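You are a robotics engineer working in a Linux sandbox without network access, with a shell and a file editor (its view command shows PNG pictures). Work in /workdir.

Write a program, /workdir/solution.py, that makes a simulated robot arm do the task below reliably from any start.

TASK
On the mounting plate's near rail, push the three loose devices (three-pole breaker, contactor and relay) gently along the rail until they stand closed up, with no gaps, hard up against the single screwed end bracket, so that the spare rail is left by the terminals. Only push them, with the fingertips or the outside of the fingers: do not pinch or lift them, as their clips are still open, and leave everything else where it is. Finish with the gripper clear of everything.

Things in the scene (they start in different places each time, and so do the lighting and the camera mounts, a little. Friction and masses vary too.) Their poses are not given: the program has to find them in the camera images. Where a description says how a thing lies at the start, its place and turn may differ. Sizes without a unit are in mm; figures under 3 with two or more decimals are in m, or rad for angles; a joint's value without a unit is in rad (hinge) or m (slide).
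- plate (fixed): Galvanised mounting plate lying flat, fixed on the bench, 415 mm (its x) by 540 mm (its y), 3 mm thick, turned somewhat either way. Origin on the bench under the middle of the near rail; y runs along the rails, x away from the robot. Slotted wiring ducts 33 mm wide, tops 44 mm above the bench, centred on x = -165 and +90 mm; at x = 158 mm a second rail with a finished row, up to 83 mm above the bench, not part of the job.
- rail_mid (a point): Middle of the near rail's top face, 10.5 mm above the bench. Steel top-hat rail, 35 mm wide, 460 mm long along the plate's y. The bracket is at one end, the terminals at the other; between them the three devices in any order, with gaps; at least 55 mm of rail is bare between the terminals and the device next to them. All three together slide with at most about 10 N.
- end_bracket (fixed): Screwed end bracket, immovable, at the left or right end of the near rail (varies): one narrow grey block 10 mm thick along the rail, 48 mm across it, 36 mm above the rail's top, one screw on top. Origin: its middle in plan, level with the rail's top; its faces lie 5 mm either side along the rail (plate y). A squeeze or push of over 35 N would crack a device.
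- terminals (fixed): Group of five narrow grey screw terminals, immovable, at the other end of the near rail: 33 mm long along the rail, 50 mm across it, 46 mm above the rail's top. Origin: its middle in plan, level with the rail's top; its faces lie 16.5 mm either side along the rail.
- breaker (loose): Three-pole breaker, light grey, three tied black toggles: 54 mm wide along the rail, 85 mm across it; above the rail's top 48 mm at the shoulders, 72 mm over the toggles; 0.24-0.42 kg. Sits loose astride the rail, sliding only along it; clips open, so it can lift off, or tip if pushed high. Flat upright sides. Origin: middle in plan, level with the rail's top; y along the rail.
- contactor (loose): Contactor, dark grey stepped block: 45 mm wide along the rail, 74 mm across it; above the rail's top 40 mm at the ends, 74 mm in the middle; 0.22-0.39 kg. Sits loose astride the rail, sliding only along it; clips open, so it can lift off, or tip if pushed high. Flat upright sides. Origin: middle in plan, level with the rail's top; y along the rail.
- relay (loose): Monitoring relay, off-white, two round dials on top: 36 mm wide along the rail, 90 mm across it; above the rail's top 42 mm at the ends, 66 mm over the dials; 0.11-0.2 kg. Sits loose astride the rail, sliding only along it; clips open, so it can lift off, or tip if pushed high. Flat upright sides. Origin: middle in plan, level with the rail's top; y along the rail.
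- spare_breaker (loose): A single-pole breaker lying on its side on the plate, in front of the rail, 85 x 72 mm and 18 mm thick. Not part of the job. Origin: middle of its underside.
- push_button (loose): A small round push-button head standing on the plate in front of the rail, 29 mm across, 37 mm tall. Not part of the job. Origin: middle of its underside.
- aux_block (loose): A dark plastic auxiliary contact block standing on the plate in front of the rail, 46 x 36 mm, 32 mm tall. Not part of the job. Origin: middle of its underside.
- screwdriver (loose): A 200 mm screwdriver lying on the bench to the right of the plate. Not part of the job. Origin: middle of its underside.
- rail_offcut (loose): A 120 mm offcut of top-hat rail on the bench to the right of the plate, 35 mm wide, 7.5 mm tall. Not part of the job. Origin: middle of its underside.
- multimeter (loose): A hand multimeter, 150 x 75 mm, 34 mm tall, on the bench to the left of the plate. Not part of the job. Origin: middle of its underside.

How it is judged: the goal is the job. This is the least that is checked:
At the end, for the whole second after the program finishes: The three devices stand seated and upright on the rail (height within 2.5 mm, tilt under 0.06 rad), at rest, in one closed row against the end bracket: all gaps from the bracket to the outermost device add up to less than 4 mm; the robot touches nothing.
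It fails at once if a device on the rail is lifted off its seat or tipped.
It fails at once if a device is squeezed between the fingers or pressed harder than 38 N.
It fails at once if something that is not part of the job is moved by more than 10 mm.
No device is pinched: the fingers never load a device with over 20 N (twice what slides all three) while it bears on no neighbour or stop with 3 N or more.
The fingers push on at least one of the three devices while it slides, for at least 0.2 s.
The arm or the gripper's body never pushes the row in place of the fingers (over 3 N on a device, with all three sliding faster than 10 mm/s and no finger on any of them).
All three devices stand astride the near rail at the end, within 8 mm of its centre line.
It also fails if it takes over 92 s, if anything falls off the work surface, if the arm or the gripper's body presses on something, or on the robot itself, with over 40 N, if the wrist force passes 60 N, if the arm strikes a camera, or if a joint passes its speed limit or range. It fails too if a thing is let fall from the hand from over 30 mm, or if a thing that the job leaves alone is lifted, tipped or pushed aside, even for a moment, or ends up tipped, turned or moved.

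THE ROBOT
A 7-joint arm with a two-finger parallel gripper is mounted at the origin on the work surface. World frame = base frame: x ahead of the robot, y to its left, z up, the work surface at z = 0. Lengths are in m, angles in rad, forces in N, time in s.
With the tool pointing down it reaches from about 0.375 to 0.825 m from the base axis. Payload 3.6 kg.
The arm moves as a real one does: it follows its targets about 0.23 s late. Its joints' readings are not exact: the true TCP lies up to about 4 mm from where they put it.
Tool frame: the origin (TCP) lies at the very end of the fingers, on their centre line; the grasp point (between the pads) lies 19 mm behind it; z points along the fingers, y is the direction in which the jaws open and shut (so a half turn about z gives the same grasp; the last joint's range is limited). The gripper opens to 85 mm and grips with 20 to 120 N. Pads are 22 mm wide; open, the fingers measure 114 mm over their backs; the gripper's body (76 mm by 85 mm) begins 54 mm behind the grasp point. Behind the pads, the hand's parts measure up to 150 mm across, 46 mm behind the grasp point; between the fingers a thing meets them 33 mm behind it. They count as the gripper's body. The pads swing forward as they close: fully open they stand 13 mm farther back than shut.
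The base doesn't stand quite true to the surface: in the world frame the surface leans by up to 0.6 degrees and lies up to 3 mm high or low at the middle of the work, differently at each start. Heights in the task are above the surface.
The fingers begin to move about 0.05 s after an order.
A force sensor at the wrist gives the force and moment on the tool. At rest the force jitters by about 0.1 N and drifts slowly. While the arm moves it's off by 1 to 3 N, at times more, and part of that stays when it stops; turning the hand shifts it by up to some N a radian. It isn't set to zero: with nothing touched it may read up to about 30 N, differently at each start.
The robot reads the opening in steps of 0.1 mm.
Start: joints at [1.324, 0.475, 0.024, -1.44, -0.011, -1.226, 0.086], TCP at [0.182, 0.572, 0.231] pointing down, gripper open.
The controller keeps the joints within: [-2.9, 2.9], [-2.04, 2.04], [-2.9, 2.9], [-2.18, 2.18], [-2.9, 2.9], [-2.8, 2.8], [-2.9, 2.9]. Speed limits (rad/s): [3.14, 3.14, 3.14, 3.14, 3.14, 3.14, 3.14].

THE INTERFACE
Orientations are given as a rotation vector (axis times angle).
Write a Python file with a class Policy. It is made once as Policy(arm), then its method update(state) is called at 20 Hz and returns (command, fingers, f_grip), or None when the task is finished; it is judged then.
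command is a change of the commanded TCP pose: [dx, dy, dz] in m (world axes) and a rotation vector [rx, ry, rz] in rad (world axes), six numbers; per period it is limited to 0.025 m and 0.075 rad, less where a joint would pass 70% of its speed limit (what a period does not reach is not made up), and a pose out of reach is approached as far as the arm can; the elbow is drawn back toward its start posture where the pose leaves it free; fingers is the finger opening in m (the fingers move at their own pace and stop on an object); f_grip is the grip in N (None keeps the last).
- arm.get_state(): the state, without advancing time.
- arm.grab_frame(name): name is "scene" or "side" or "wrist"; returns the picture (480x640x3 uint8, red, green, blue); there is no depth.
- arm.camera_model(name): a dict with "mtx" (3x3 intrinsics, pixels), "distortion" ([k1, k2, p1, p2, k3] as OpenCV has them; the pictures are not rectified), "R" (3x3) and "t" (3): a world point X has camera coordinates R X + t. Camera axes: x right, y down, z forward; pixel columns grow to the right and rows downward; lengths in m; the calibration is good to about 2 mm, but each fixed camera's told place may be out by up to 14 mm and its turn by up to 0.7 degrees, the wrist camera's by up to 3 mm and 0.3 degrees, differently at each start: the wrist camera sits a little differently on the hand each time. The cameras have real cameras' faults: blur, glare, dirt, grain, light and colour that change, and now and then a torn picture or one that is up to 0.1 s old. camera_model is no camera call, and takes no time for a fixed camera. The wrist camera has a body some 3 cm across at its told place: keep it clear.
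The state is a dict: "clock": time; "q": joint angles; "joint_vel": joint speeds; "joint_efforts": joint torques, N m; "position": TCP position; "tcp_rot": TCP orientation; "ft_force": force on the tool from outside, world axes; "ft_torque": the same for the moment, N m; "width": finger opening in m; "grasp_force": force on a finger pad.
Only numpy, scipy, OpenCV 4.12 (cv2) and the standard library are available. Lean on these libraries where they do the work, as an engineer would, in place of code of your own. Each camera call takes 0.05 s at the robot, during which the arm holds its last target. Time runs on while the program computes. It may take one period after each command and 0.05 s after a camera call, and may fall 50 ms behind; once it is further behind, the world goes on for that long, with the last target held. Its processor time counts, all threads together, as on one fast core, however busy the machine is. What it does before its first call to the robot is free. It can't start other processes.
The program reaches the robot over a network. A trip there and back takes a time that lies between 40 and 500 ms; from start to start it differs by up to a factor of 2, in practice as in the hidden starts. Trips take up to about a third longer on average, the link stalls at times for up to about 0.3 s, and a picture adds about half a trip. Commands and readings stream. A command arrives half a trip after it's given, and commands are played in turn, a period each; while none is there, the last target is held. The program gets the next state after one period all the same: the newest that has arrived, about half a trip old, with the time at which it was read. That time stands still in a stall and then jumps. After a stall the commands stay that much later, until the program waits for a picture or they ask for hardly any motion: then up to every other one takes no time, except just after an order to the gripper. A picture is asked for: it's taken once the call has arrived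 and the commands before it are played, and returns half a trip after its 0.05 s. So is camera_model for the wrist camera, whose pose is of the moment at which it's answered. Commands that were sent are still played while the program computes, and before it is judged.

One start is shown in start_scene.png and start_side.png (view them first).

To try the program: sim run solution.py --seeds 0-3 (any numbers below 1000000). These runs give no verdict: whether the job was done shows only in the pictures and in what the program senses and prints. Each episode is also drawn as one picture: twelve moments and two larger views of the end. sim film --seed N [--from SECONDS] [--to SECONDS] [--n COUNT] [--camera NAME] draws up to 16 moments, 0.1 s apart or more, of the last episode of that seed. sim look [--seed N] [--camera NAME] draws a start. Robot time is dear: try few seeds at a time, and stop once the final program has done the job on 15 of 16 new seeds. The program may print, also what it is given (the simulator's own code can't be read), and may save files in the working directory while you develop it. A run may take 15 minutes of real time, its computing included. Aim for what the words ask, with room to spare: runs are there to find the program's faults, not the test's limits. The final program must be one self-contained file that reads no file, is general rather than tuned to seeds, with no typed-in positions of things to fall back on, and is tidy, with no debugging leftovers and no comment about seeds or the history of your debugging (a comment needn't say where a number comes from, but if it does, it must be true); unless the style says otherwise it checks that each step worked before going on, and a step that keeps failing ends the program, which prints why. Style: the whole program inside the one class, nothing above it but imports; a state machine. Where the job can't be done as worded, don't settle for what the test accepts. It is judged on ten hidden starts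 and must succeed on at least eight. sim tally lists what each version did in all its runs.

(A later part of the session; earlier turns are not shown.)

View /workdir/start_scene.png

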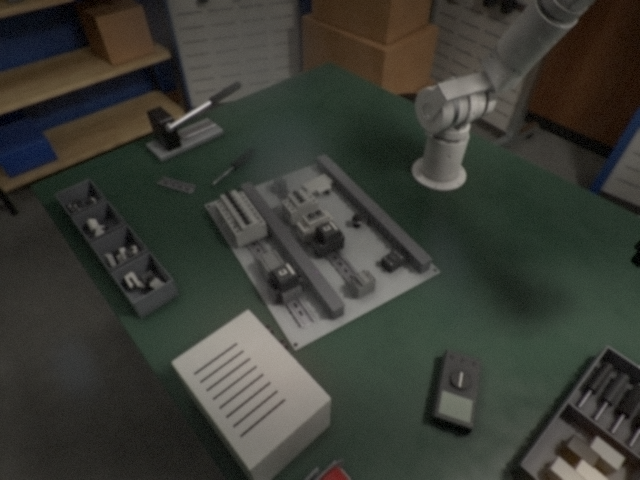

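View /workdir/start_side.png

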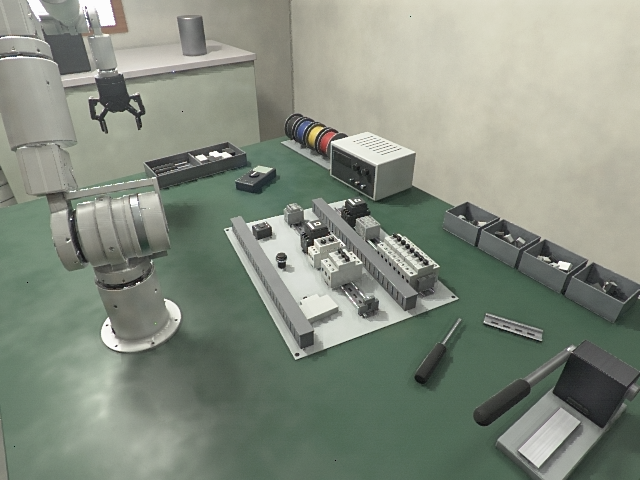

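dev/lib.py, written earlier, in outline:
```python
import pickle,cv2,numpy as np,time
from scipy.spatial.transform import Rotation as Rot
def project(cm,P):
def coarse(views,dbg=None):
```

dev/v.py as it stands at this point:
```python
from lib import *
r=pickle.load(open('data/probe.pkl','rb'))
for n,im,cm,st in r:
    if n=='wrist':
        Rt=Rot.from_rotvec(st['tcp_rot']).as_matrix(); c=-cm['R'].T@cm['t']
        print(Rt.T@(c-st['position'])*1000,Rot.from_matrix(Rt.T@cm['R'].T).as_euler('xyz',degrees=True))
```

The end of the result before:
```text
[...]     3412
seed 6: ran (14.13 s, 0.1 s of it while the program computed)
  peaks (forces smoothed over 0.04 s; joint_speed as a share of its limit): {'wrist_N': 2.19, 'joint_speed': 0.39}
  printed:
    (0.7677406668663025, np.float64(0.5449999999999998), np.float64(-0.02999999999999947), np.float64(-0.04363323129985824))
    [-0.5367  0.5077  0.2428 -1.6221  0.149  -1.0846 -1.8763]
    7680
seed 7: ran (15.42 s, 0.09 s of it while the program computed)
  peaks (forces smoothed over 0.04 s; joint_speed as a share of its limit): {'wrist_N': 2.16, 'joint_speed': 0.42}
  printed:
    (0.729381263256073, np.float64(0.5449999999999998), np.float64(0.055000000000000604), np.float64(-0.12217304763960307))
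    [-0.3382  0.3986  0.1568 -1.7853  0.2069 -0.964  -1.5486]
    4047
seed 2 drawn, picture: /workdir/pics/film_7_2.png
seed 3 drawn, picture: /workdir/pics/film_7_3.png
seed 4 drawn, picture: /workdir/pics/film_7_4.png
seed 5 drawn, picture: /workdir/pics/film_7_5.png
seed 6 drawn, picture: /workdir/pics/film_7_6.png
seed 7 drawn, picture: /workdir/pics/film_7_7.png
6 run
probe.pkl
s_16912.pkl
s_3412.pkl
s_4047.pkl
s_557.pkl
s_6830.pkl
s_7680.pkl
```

```bash
cd /workdir/data; [ -f s_557.pkl ] && { mv s_557.pkl d2.pkl; mv s_6830.pkl d3.pkl; mv s_16912.pkl d4.pkl; mv s_3412.pkl d5.pkl; mv s_7680.pkl d6.pkl; mv s_4047.pkl d7.pkl; }; cd ..; cat > dev/v.py <<'E'
from lib import *
for f,S in (('a',(2,3,4)),('b',(5,6,7))):
    cv2.imwrite(f'pics/{f}.png',np.vstack([np.hstack([x[1] for x in pickle.load(open(f'data/d{s}.pkl','rb'))[2:]]) for s in S])[...,::-1])
E
python3 dev/v.py
```

View /workdir/pics/a.png

View /workdir/pics/b.png

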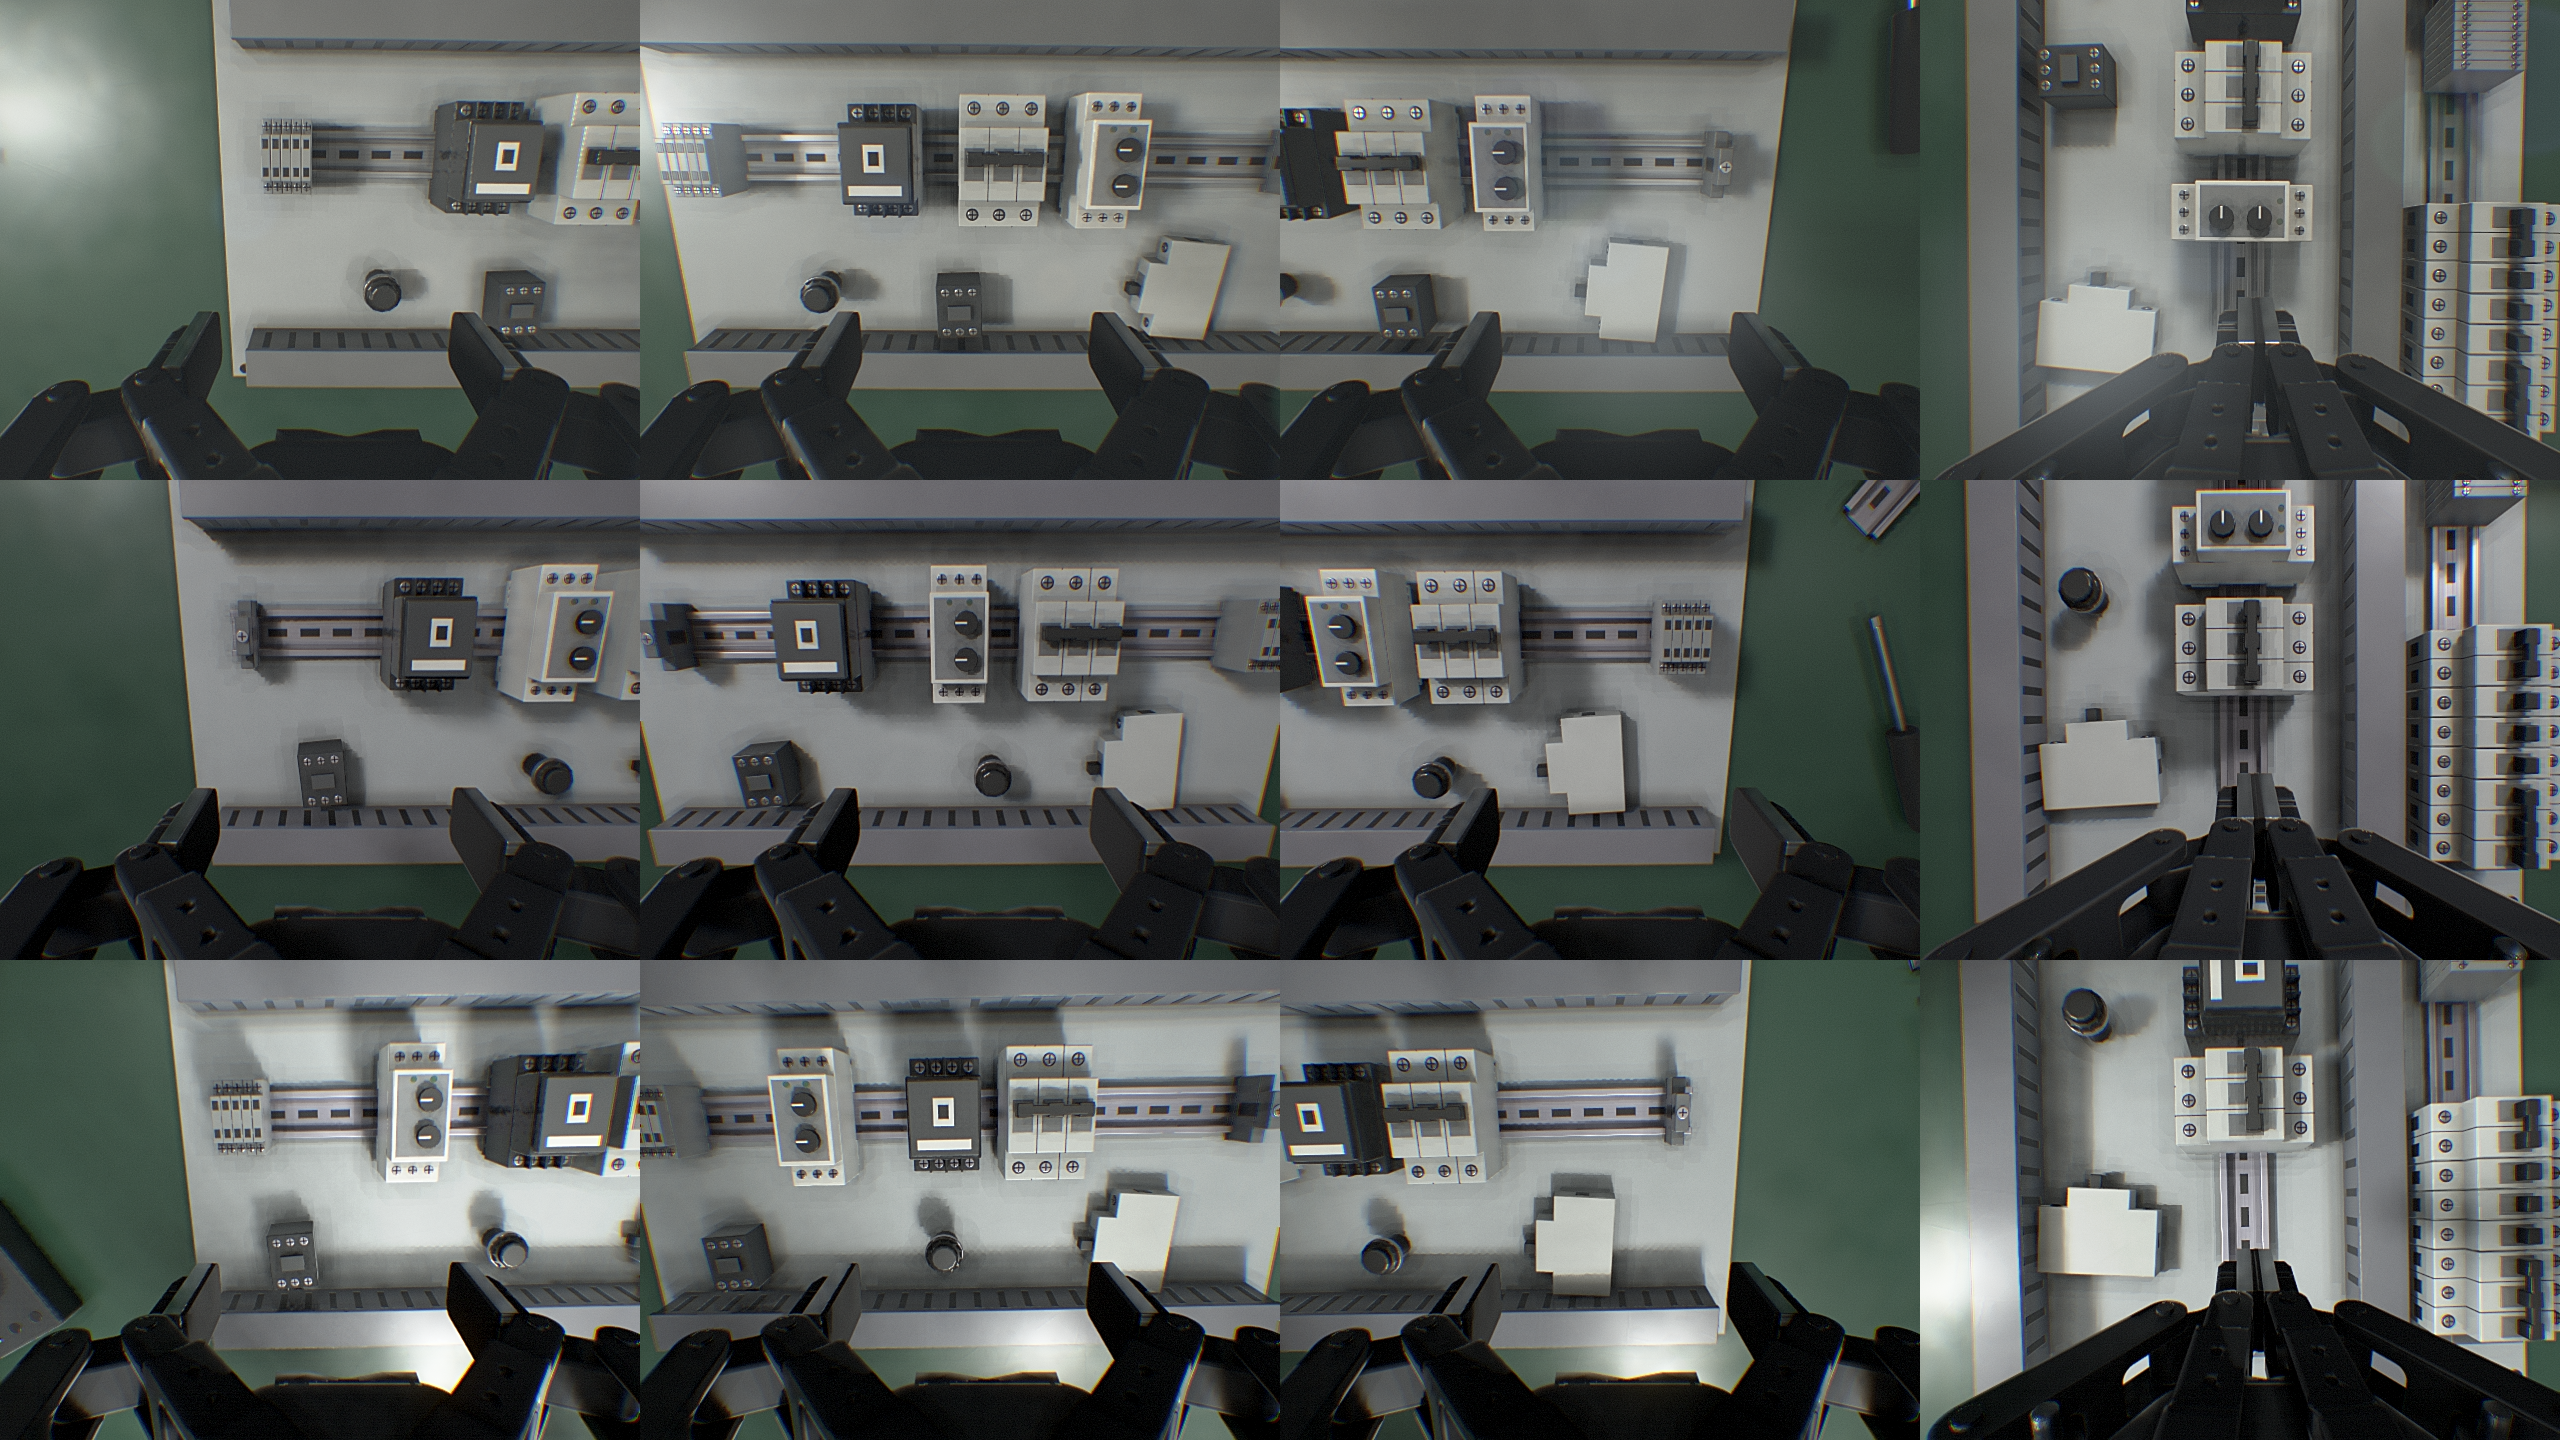

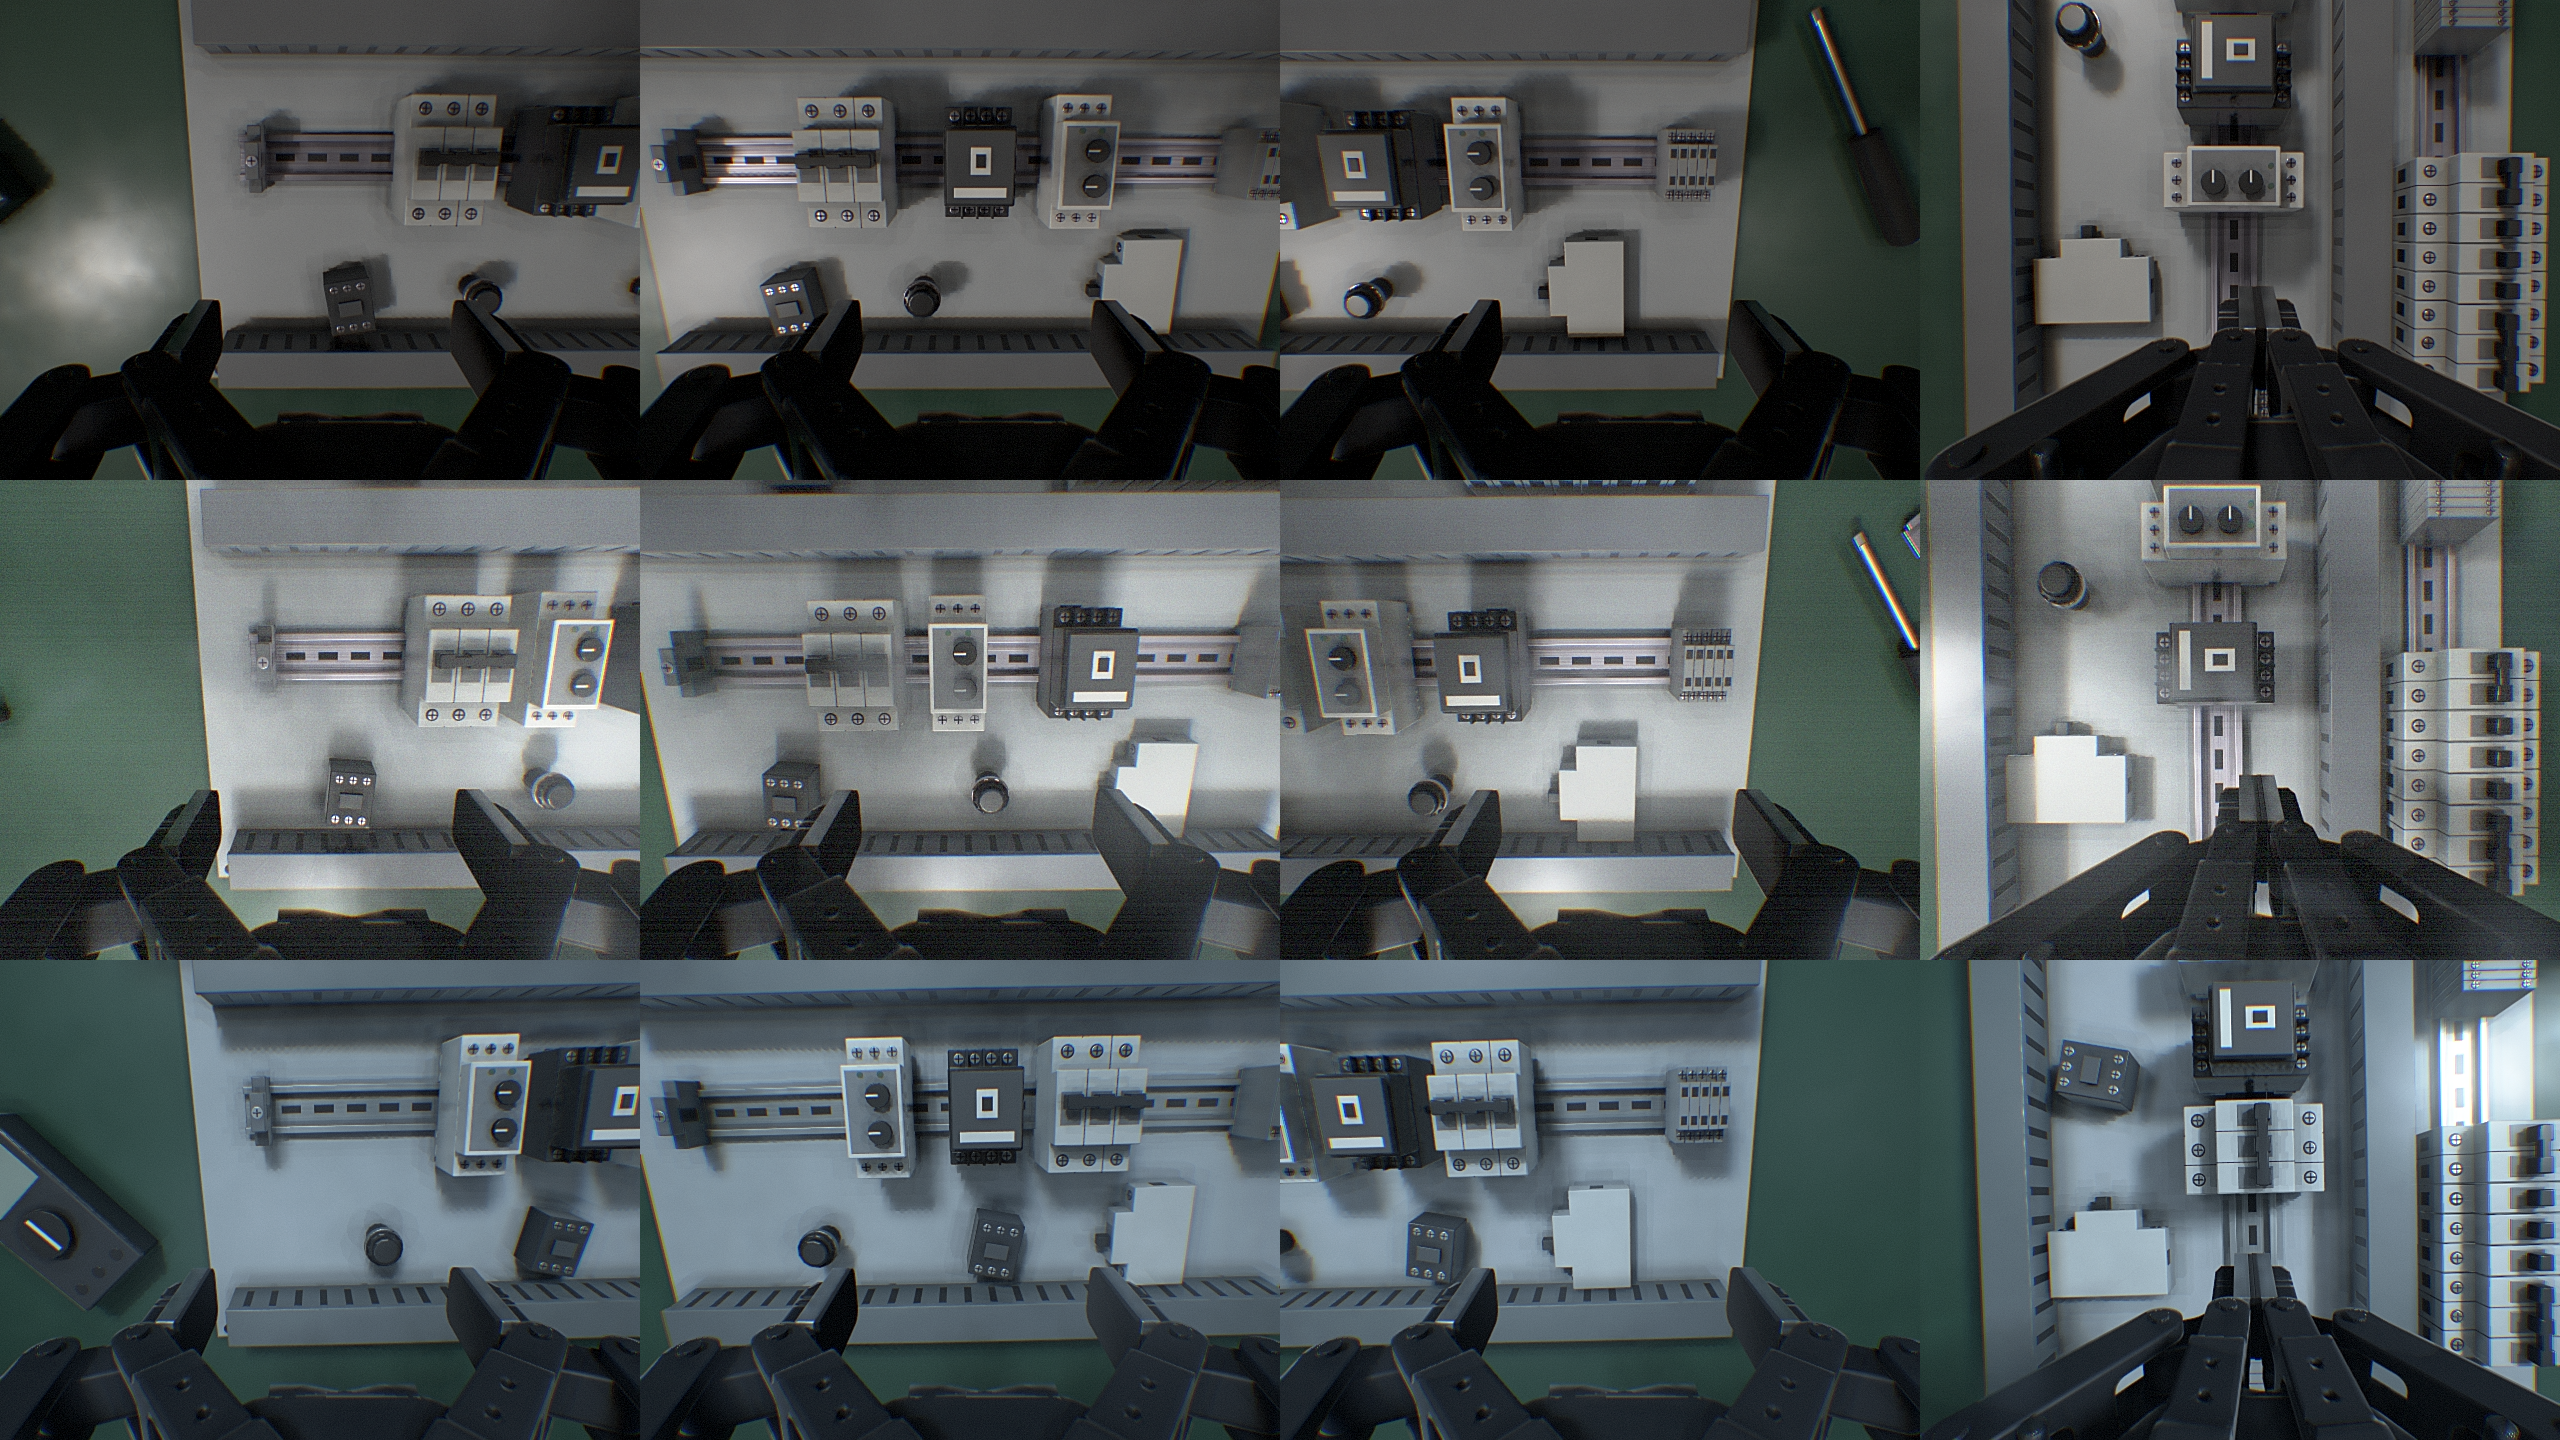

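```bash
cd /workdir; cat > dev/v.py <<'E'
from lib import *
def back(cm,uv,z):
    n=cv2.undistortPoints(np.array([[uv]],float),cm['mtx'],cm['distortion']).ravel(); d=cm['R'].T@np.r_[n,1]; c=-cm['R'].T@cm['t']; return c+d*(z-c[2])/d[2]
rows=[]
for s,L in ((4,[(3,(303,152),.074),(2,(426,158),.060),(3,(406,153),.048),(2,(235,157),.046),(4,(402,152),.036)]),(2,[(3,(233,159),.074),(4,(220,169),.060),(3,(361,161),.048),(2,(286,157),.046),(4,(445,167),.036)])):
    r=pickle.load(open(f'data/d{s}.pkl','rb'));b=coarse([(x[1],x[2]) for x in r[:2]]);R=Rot.from_euler('z',b[3]).as_matrix()
    row=[]
    for i,uv,h in L:
        o=back(r[i][2],uv,h+.0105)
        im=ortho(r[i][1],r[i][2],o,R,-np.arange(-300,300)/6000,-np.arange(-210,210)/6000,0.).copy()
        for k in range(0,600,30): cv2.line(im,(0,k),(14 if k%60==0 else 7,k),(255,0,0))
        for k in range(0,420,30): cv2.line(im,(k,0),(k,14 if k%60 else 7),(255,0,0))
        cv2.drawMarker(im,(210,300),(255,0,0),markerSize=8); row.append(im)
    rows.append(np.hstack(row))
cv2.imwrite('pics/a.png',np.vstack(rows)[...,::-1])
E
python3 dev/v.py
```

View /workdir/pics/a.png

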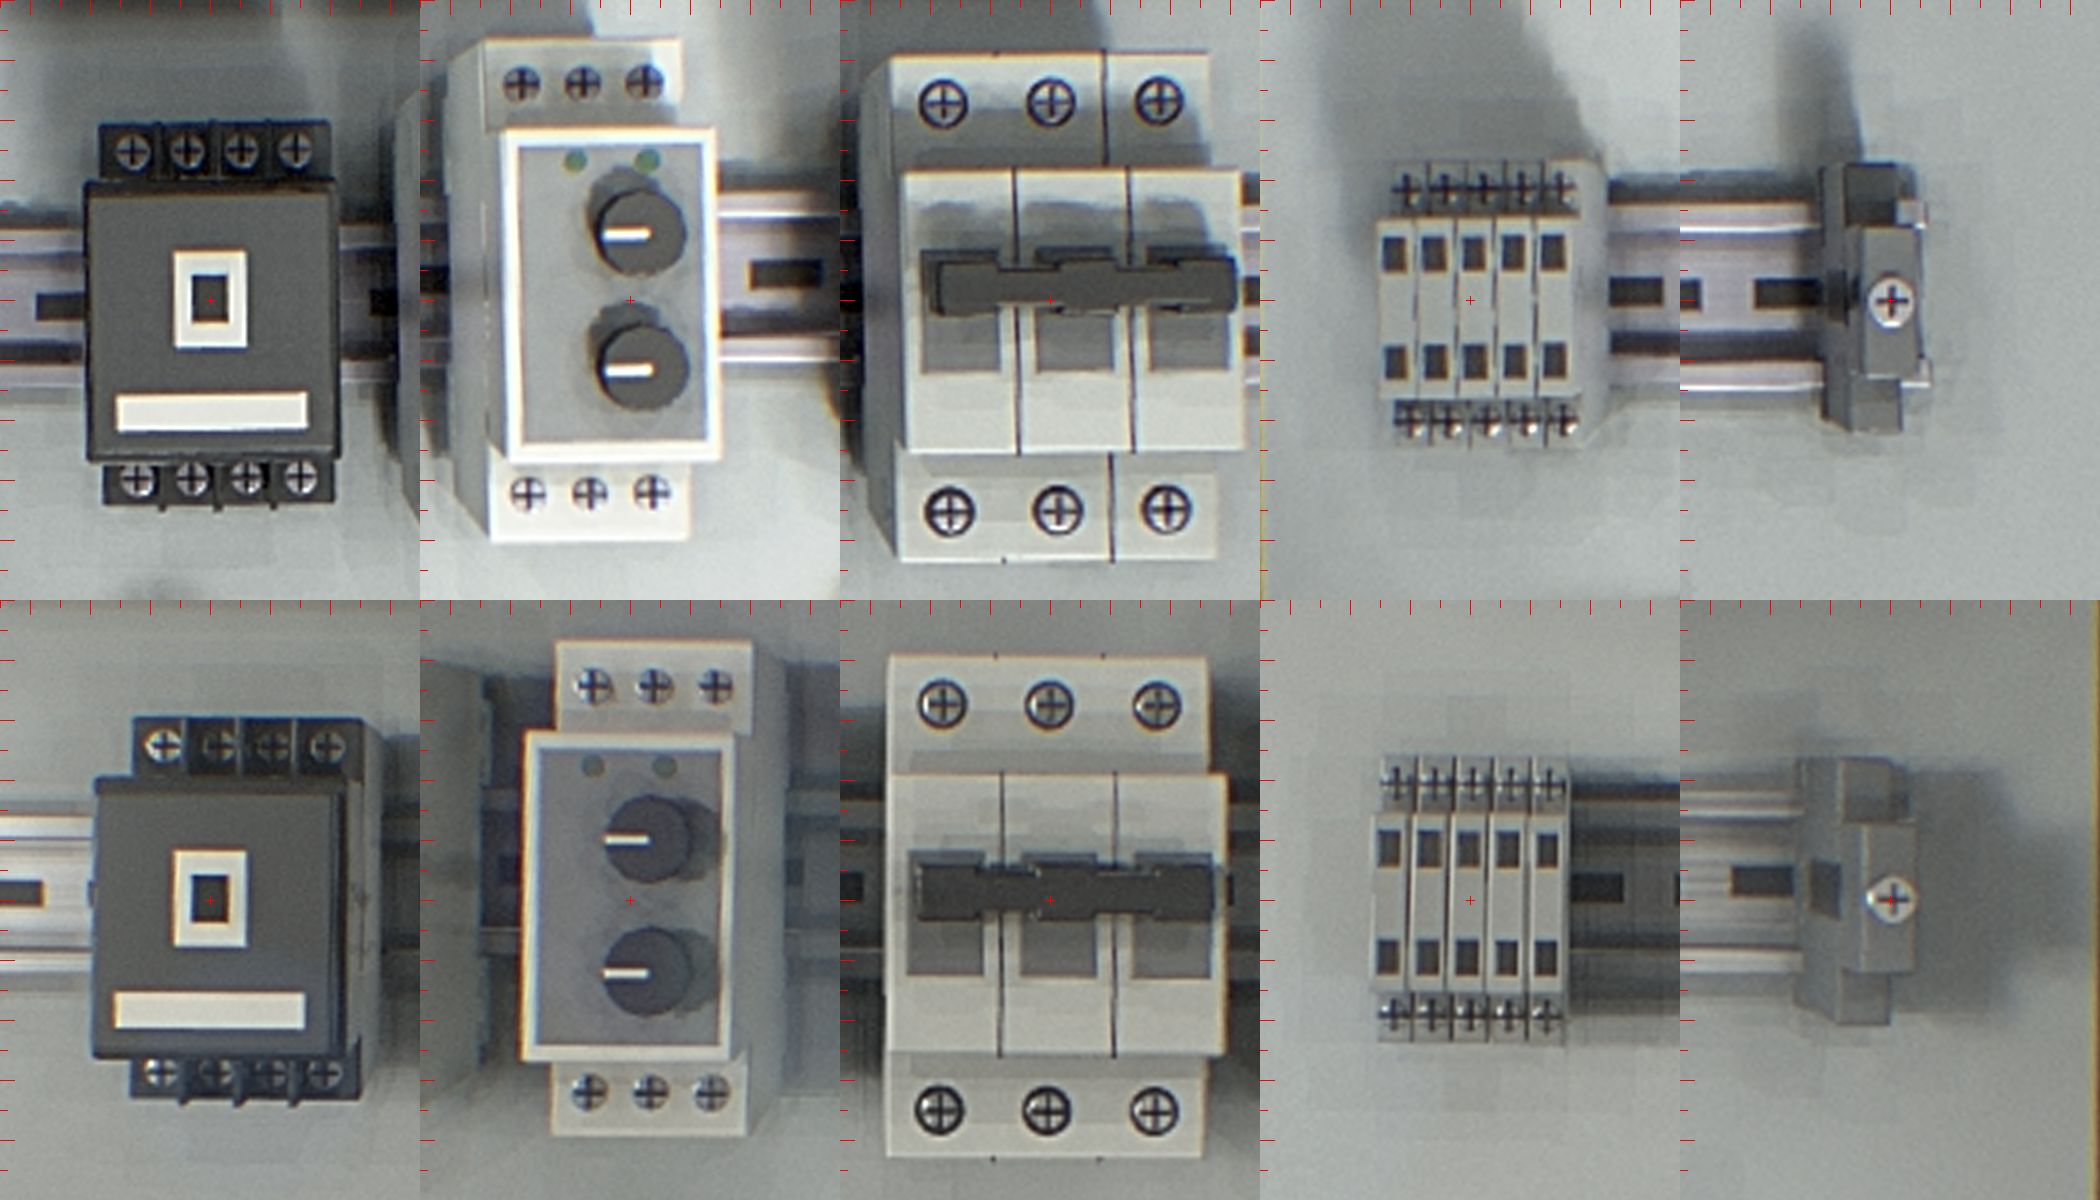

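```bash
cd /workdir; cat > dev/percep.py <<'E'
import cv2
import numpy as np
from scipy.optimize import least_squares
from scipy.spatial.transform import Rotation


class Policy:
    RAIL_TOP = 0.0105
    WIDTH = {"breaker": 0.054, "contactor": 0.045, "relay": 0.036, "bracket": 0.010, "terminals": 0.033}
    DEVICES = ("breaker", "contactor", "relay")
    MARK_HEIGHT = {"breaker": 0.0485, "contactor": 0.0735, "relay": 0.060, "bracket": 0.0365, "terminals": 0.046}
    PIXEL = 0.0005

    def draw_template(self, part):
        """Return the picture of a part's top markings and the mask of what counts in it (sizes in mm)."""
        fine = 4
        step = 1000 * self.PIXEL / fine
        half_x, half_y = {"breaker": (41, 26), "contactor": (24, 19), "relay": (27, 18),
                          "bracket": (11, 4.5), "terminals": (14, 21)}[part]
        x = np.arange(step / 2 - half_x, half_x, step)[:, None]
        y = np.arange(step / 2 - half_y, half_y, step)[None, :]
        shade = np.empty((x.size, y.size), np.float32)
        mask = np.ones_like(shade)

        def box(cx, cy, size_x, size_y):
            return (abs(x - cx) < size_x / 2) & (abs(y - cy) < size_y / 2)

        def disc(cx, cy, radius):
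            return np.hypot(x - cx, y - cy) < radius

        def cross(cx, cy):
            return box(cx, cy, 5, 1) | box(cx, cy, 1, 5)

        if part == "breaker":
            shade[:] = 170
            for cx in (-34, 34):
                for cy in (-18, 0, 18):
                    shade[disc(cx, cy, 4.1) & ~disc(cx, cy, 3) | cross(cx, cy)] = 50
            mask[box(0, 0, 54, 54)] = 0
        elif part == "contactor":
            shade[:] = 70
            shade[box(0, 0, 16, 12) & ~box(0, 0, 8, 6) | box(-18.5, 0, 6, 31.5)] = 200
        elif part == "relay":
            shade[:] = 210
            shade[box(0, 0, 50, 31)] = 130
            for cx in (-11, 11):
                shade[disc(cx, -4.3, 7.2)] = 60
                shade[box(cx, -0.8, 1.4, 7)] = 210
        elif part == "bracket":
            shade[:] = 110
            shade[disc(0, 0, 3.7)] = 190
            shade[cross(0, 0)] = 50
        else:
            shade[:] = 150
            for cy in 6.6 * np.arange(-2, 3):
                shade[box(9, cy, 5.6, 3.8) | box(-9, cy, 5.6, 3.8)] = 60
            for cy in 6.6 * np.arange(-1.5, 2):
                shade[box(0, cy, 30, 0.6)] = 60
        shade, mask = (cv2.resize(a, None, fx=1 / fine, fy=1 / fine, interpolation=cv2.INTER_AREA)
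                       for a in (shade, mask))
        return self.detail(shade), mask

    @staticmethod
    def detail(grey):
        """Local contrast: what is left of a picture without its lighting and its grain."""
        level = np.log(cv2.GaussianBlur(grey, (0, 0), 0.9) + 10)
        return level - cv2.GaussianBlur(level, (0, 0), 6)

    @staticmethod
    def rectify(image, camera, corner, axes, cell, shape):
        """Resample an undistorted picture on a plane: rows along its x, columns along its y."""
        plane = camera["R"] @ np.column_stack([axes[:, 1] * cell, axes[:, 0] * cell, corner])
        plane[:, 2] += camera["t"]
        return tuple(cv2.warpPerspective(layer, camera["mtx"] @ plane, shape[::-1],
                                         flags=cv2.INTER_LINEAR | cv2.WARP_INVERSE_MAP, borderMode=border)
                     for layer, border in ((image, cv2.BORDER_REPLICATE), (np.ones_like(image), cv2.BORDER_CONSTANT)))

    def match(self, part, grey, camera, centre, reach):
        template, mask = self.templates[part]
        span = np.ceil(np.asarray(reach) / self.PIXEL).astype(int)
        shape = 2 * span + template.shape
        centre = centre + self.axes[:, 2] * self.MARK_HEIGHT[part]
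        corner = centre - self.axes[:, :2] @ (shape - 1) * self.PIXEL / 2
        top, seen = self.rectify(grey, camera, corner, self.axes, self.PIXEL, tuple(shape))
        score = cv2.matchTemplate(self.detail(top), template, cv2.TM_CCOEFF_NORMED, mask=mask)
        rows, cols = score.shape
        score[~np.isfinite(score) | (seen[:rows, :cols] * seen[-rows:, :cols] * seen[:rows, -cols:] * seen[-rows:, -cols:] < 0.5)] = 0
        _, best, _, (col, row) = cv2.minMaxLoc(score)
        s2=score.copy(); s2[max(row-8,0):row+9,max(col-8,0):col+9]=0
        return best, s2.max(), centre + self.axes[:, :2] @ ((row, col) - span) * self.PIXEL
E
cat > dev/t.py <<'E'
from lib import *
from percep import Policy
P=Policy();P.templates={p:P.draw_template(p) for p in P.WIDTH}
for s in range(2,8):
    r=pickle.load(open(f'data/d{s}.pkl','rb'));b=coarse([(x[1],x[2]) for x in r[:2]],f'pics/c{s}.png');P.axes=Rot.from_euler('z',b[3]).as_matrix();o=np.array([b[1],b[2],.0105])
    print('seed',s);t=time.process_time()
    G=[cv2.undistort(cv2.cvtColor(x[1],cv2.COLOR_RGB2GRAY).astype(np.float32),x[2]['mtx'],x[2]['distortion']) for x in r[2:]]
    for p in P.WIDTH:
        out=f'{p:10}'
        for g,x in zip(G,r[2:]):
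            sc,s2,pt=P.match(p,g,x[2],o,(.04,.27)); q=P.axes.T@(pt-o)*1000
            out+=f' | {sc:.2f}/{s2:.2f} {q[0]:6.1f} {q[1]:7.1f}'
        print(out)
    print(time.process_time()-t)
cv2.imwrite('pics/a.png',np.hstack([np.vstack([cv2.imread(f'pics/c{s}.png') for s in S]) for S in ((2,3,4),(5,6,7))]))
E
python3 dev/t.py 2>&1 | grep -v WARN
```

View /workdir/pics/a.png

```text
seed 2
breaker    | 0.64/0.37   -7.5    -3.5 | 0.78/0.61   -8.5   -20.5 | 0.63/0.49   -9.5   -21.5 | 0.69/0.55   -6.0   -21.5
contactor  | 0.89/0.41   -3.0    56.0 | 0.87/0.42   -4.0    56.0 | 0.38/0.35   21.5   -37.5 | 0.40/0.38   23.5   -48.0
relay      | 0.30/0.30  -10.0   154.0 | 0.65/0.37  -10.0   -92.0 | 0.63/0.36  -11.0   -93.5 | 0.71/0.40   -7.5   -93.5
bracket    | 0.46/0.43   -8.5   246.5 | 0.56/0.46   23.0    72.5 | 0.79/0.45  -11.0  -241.0 | 0.46/0.46   -9.5    -2.0
terminals  | 0.81/0.72   -5.5   187.0 | 0.56/0.47   -7.5   187.0 | 0.47/0.47  -16.0  -207.0 | 0.39/0.38  -16.5  -137.0
0.8863788530000001
seed 3
breaker    | 0.27/0.26  -36.0    68.0 | 0.71/0.60   -4.5   -67.5 | 0.65/0.50   -6.5   -68.5 | 0.69/0.49   -5.5   -66.0
contactor  | 0.83/0.43   -0.5    94.5 | 0.78/0.44   -1.5    93.5 | 0.43/0.36  -22.5   -15.0 | 0.41/0.34  -24.0   -10.0
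relay      | 0.57/0.36   -5.0     5.5 | 0.65/0.39   -6.0     5.0 | 0.55/0.35   -8.0     4.0 | 0.61/0.34   -6.5     6.5
bracket    | 0.73/0.43   -5.0   216.5 | 0.47/0.45    5.5   -85.5 | 0.47/0.43    3.5   -50.0 | 0.44/0.43    7.5   -51.5
terminals  | 0.46/0.46  -10.5   140.0 | 0.46/0.46  -10.0  -115.5 | 0.89/0.71   -5.5  -212.0 | 0.46/0.44  -14.5  -111.5
0.811436826
seed 4
breaker    | 0.22/0.21  -13.0    94.0 | 0.66/0.53    0.5   -52.0 | 0.71/0.55   -0.5   -51.5 | 0.64/0.52   -0.5   -48.5
contactor  | 0.77/0.35    5.5    13.5 | 0.80/0.38    3.5    14.0 | 0.37/0.33  -31.0  -143.0 | 0.41/0.40   37.5  -114.5
relay      | 0.61/0.35   -0.5   102.0 | 0.66/0.32   -2.5   102.0 | 0.33/0.32  -12.0  -108.5 | 0.31/0.28  -16.5   -96.5
bracket    | 0.42/0.42  -13.0    92.5 | 0.47/0.46   30.5    30.0 | 0.68/0.45    2.0  -211.5 | 0.45/0.44   -3.0   -31.5
terminals  | 0.91/0.73   -1.5   218.0 | 0.51/0.51   12.5  -135.5 | 0.51/0.51   12.0  -162.0 | 0.51/0.51    7.5   -96.0
0.7680610330000004
seed 5
breaker    | 0.78/0.66   -7.0    80.0 | 0.68/0.58   -8.0    80.0 | 0.23/0.21    5.5  -223.0 | 0.20/0.20  -11.5   -65.0
contactor  | 0.42/0.42   34.5   140.5 | 0.82/0.43   -4.5    -8.0 | 0.69/0.44   -5.5   -10.5 | 0.76/0.32   -6.0    -4.5
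relay      | 0.29/0.29  -18.0   129.5 | 0.66/0.35   -9.5   -76.0 | 0.60/0.34  -11.0   -78.5 | 0.73/0.35  -11.0   -72.5
bracket    | 0.78/0.44   -6.5   210.5 | 0.67/0.51   -8.0   211.0 | 0.39/0.38   21.0   -13.0 | 0.43/0.41   21.5    14.5
terminals  | 0.43/0.38    9.0    83.5 | 0.46/0.45    8.0    85.0 | 0.87/0.69  -10.0  -217.0 | 0.42/0.41   -1.5  -114.5
0.7889483450000001
seed 6
breaker    | 0.60/0.46  -18.5    70.5 | 0.68/0.58  -20.5    73.0 | 0.21/0.20   -8.0  -152.0 | 0.21/0.20  -25.5  -167.0
contactor  | 0.41/0.38   28.5   172.5 | 0.82/0.43  -16.0   -81.0 | 0.87/0.47  -17.5   -79.5 | 0.83/0.45  -15.0   -77.5
relay      | 0.53/0.37  -18.5     2.0 | 0.67/0.39  -21.0     4.5 | 0.57/0.34  -22.5     6.5 | 0.65/0.38  -20.0     8.5
bracket    | 0.83/0.49  -18.5   203.5 | 0.52/0.43   11.5   -66.5 | 0.47/0.47   10.0   -94.0 | 0.56/0.45   13.0   -93.0
terminals  | 0.48/0.48   -4.5   170.0 | 0.51/0.50   -6.0  -130.0 | 0.92/0.70  -21.5  -228.5 | 0.52/0.43   -8.5  -125.0
0.8004952029999997
seed 7
breaker    | 0.25/0.22   -1.0    48.0 | 0.52/0.42   -0.0   -78.5 | 0.53/0.39   -2.5   -80.5 | 0.51/0.38   -1.0   -81.0
contactor  | 0.40/0.40  -18.5    71.5 | 0.84/0.40    2.0    -9.5 | 0.80/0.39    0.0   -10.5 | 0.79/0.41    1.0   -11.0
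relay      | 0.59/0.39   -1.5    54.5 | 0.69/0.35   -4.5    59.5 | 0.31/0.31  -11.0  -268.0 | 0.35/0.35   20.5  -123.0
bracket    | 0.78/0.42   -4.0   205.5 | 0.51/0.50   30.0   -14.5 | 0.44/0.39    8.0   -62.0 | 0.47/0.46   29.5     8.5
terminals  | 0.52/0.51   -9.5   150.0 | 0.51/0.48  -13.0   148.0 | 0.90/0.72    1.0  -224.5 | 0.44/0.38  -10.5  -123.5
0.8057994669999999
```

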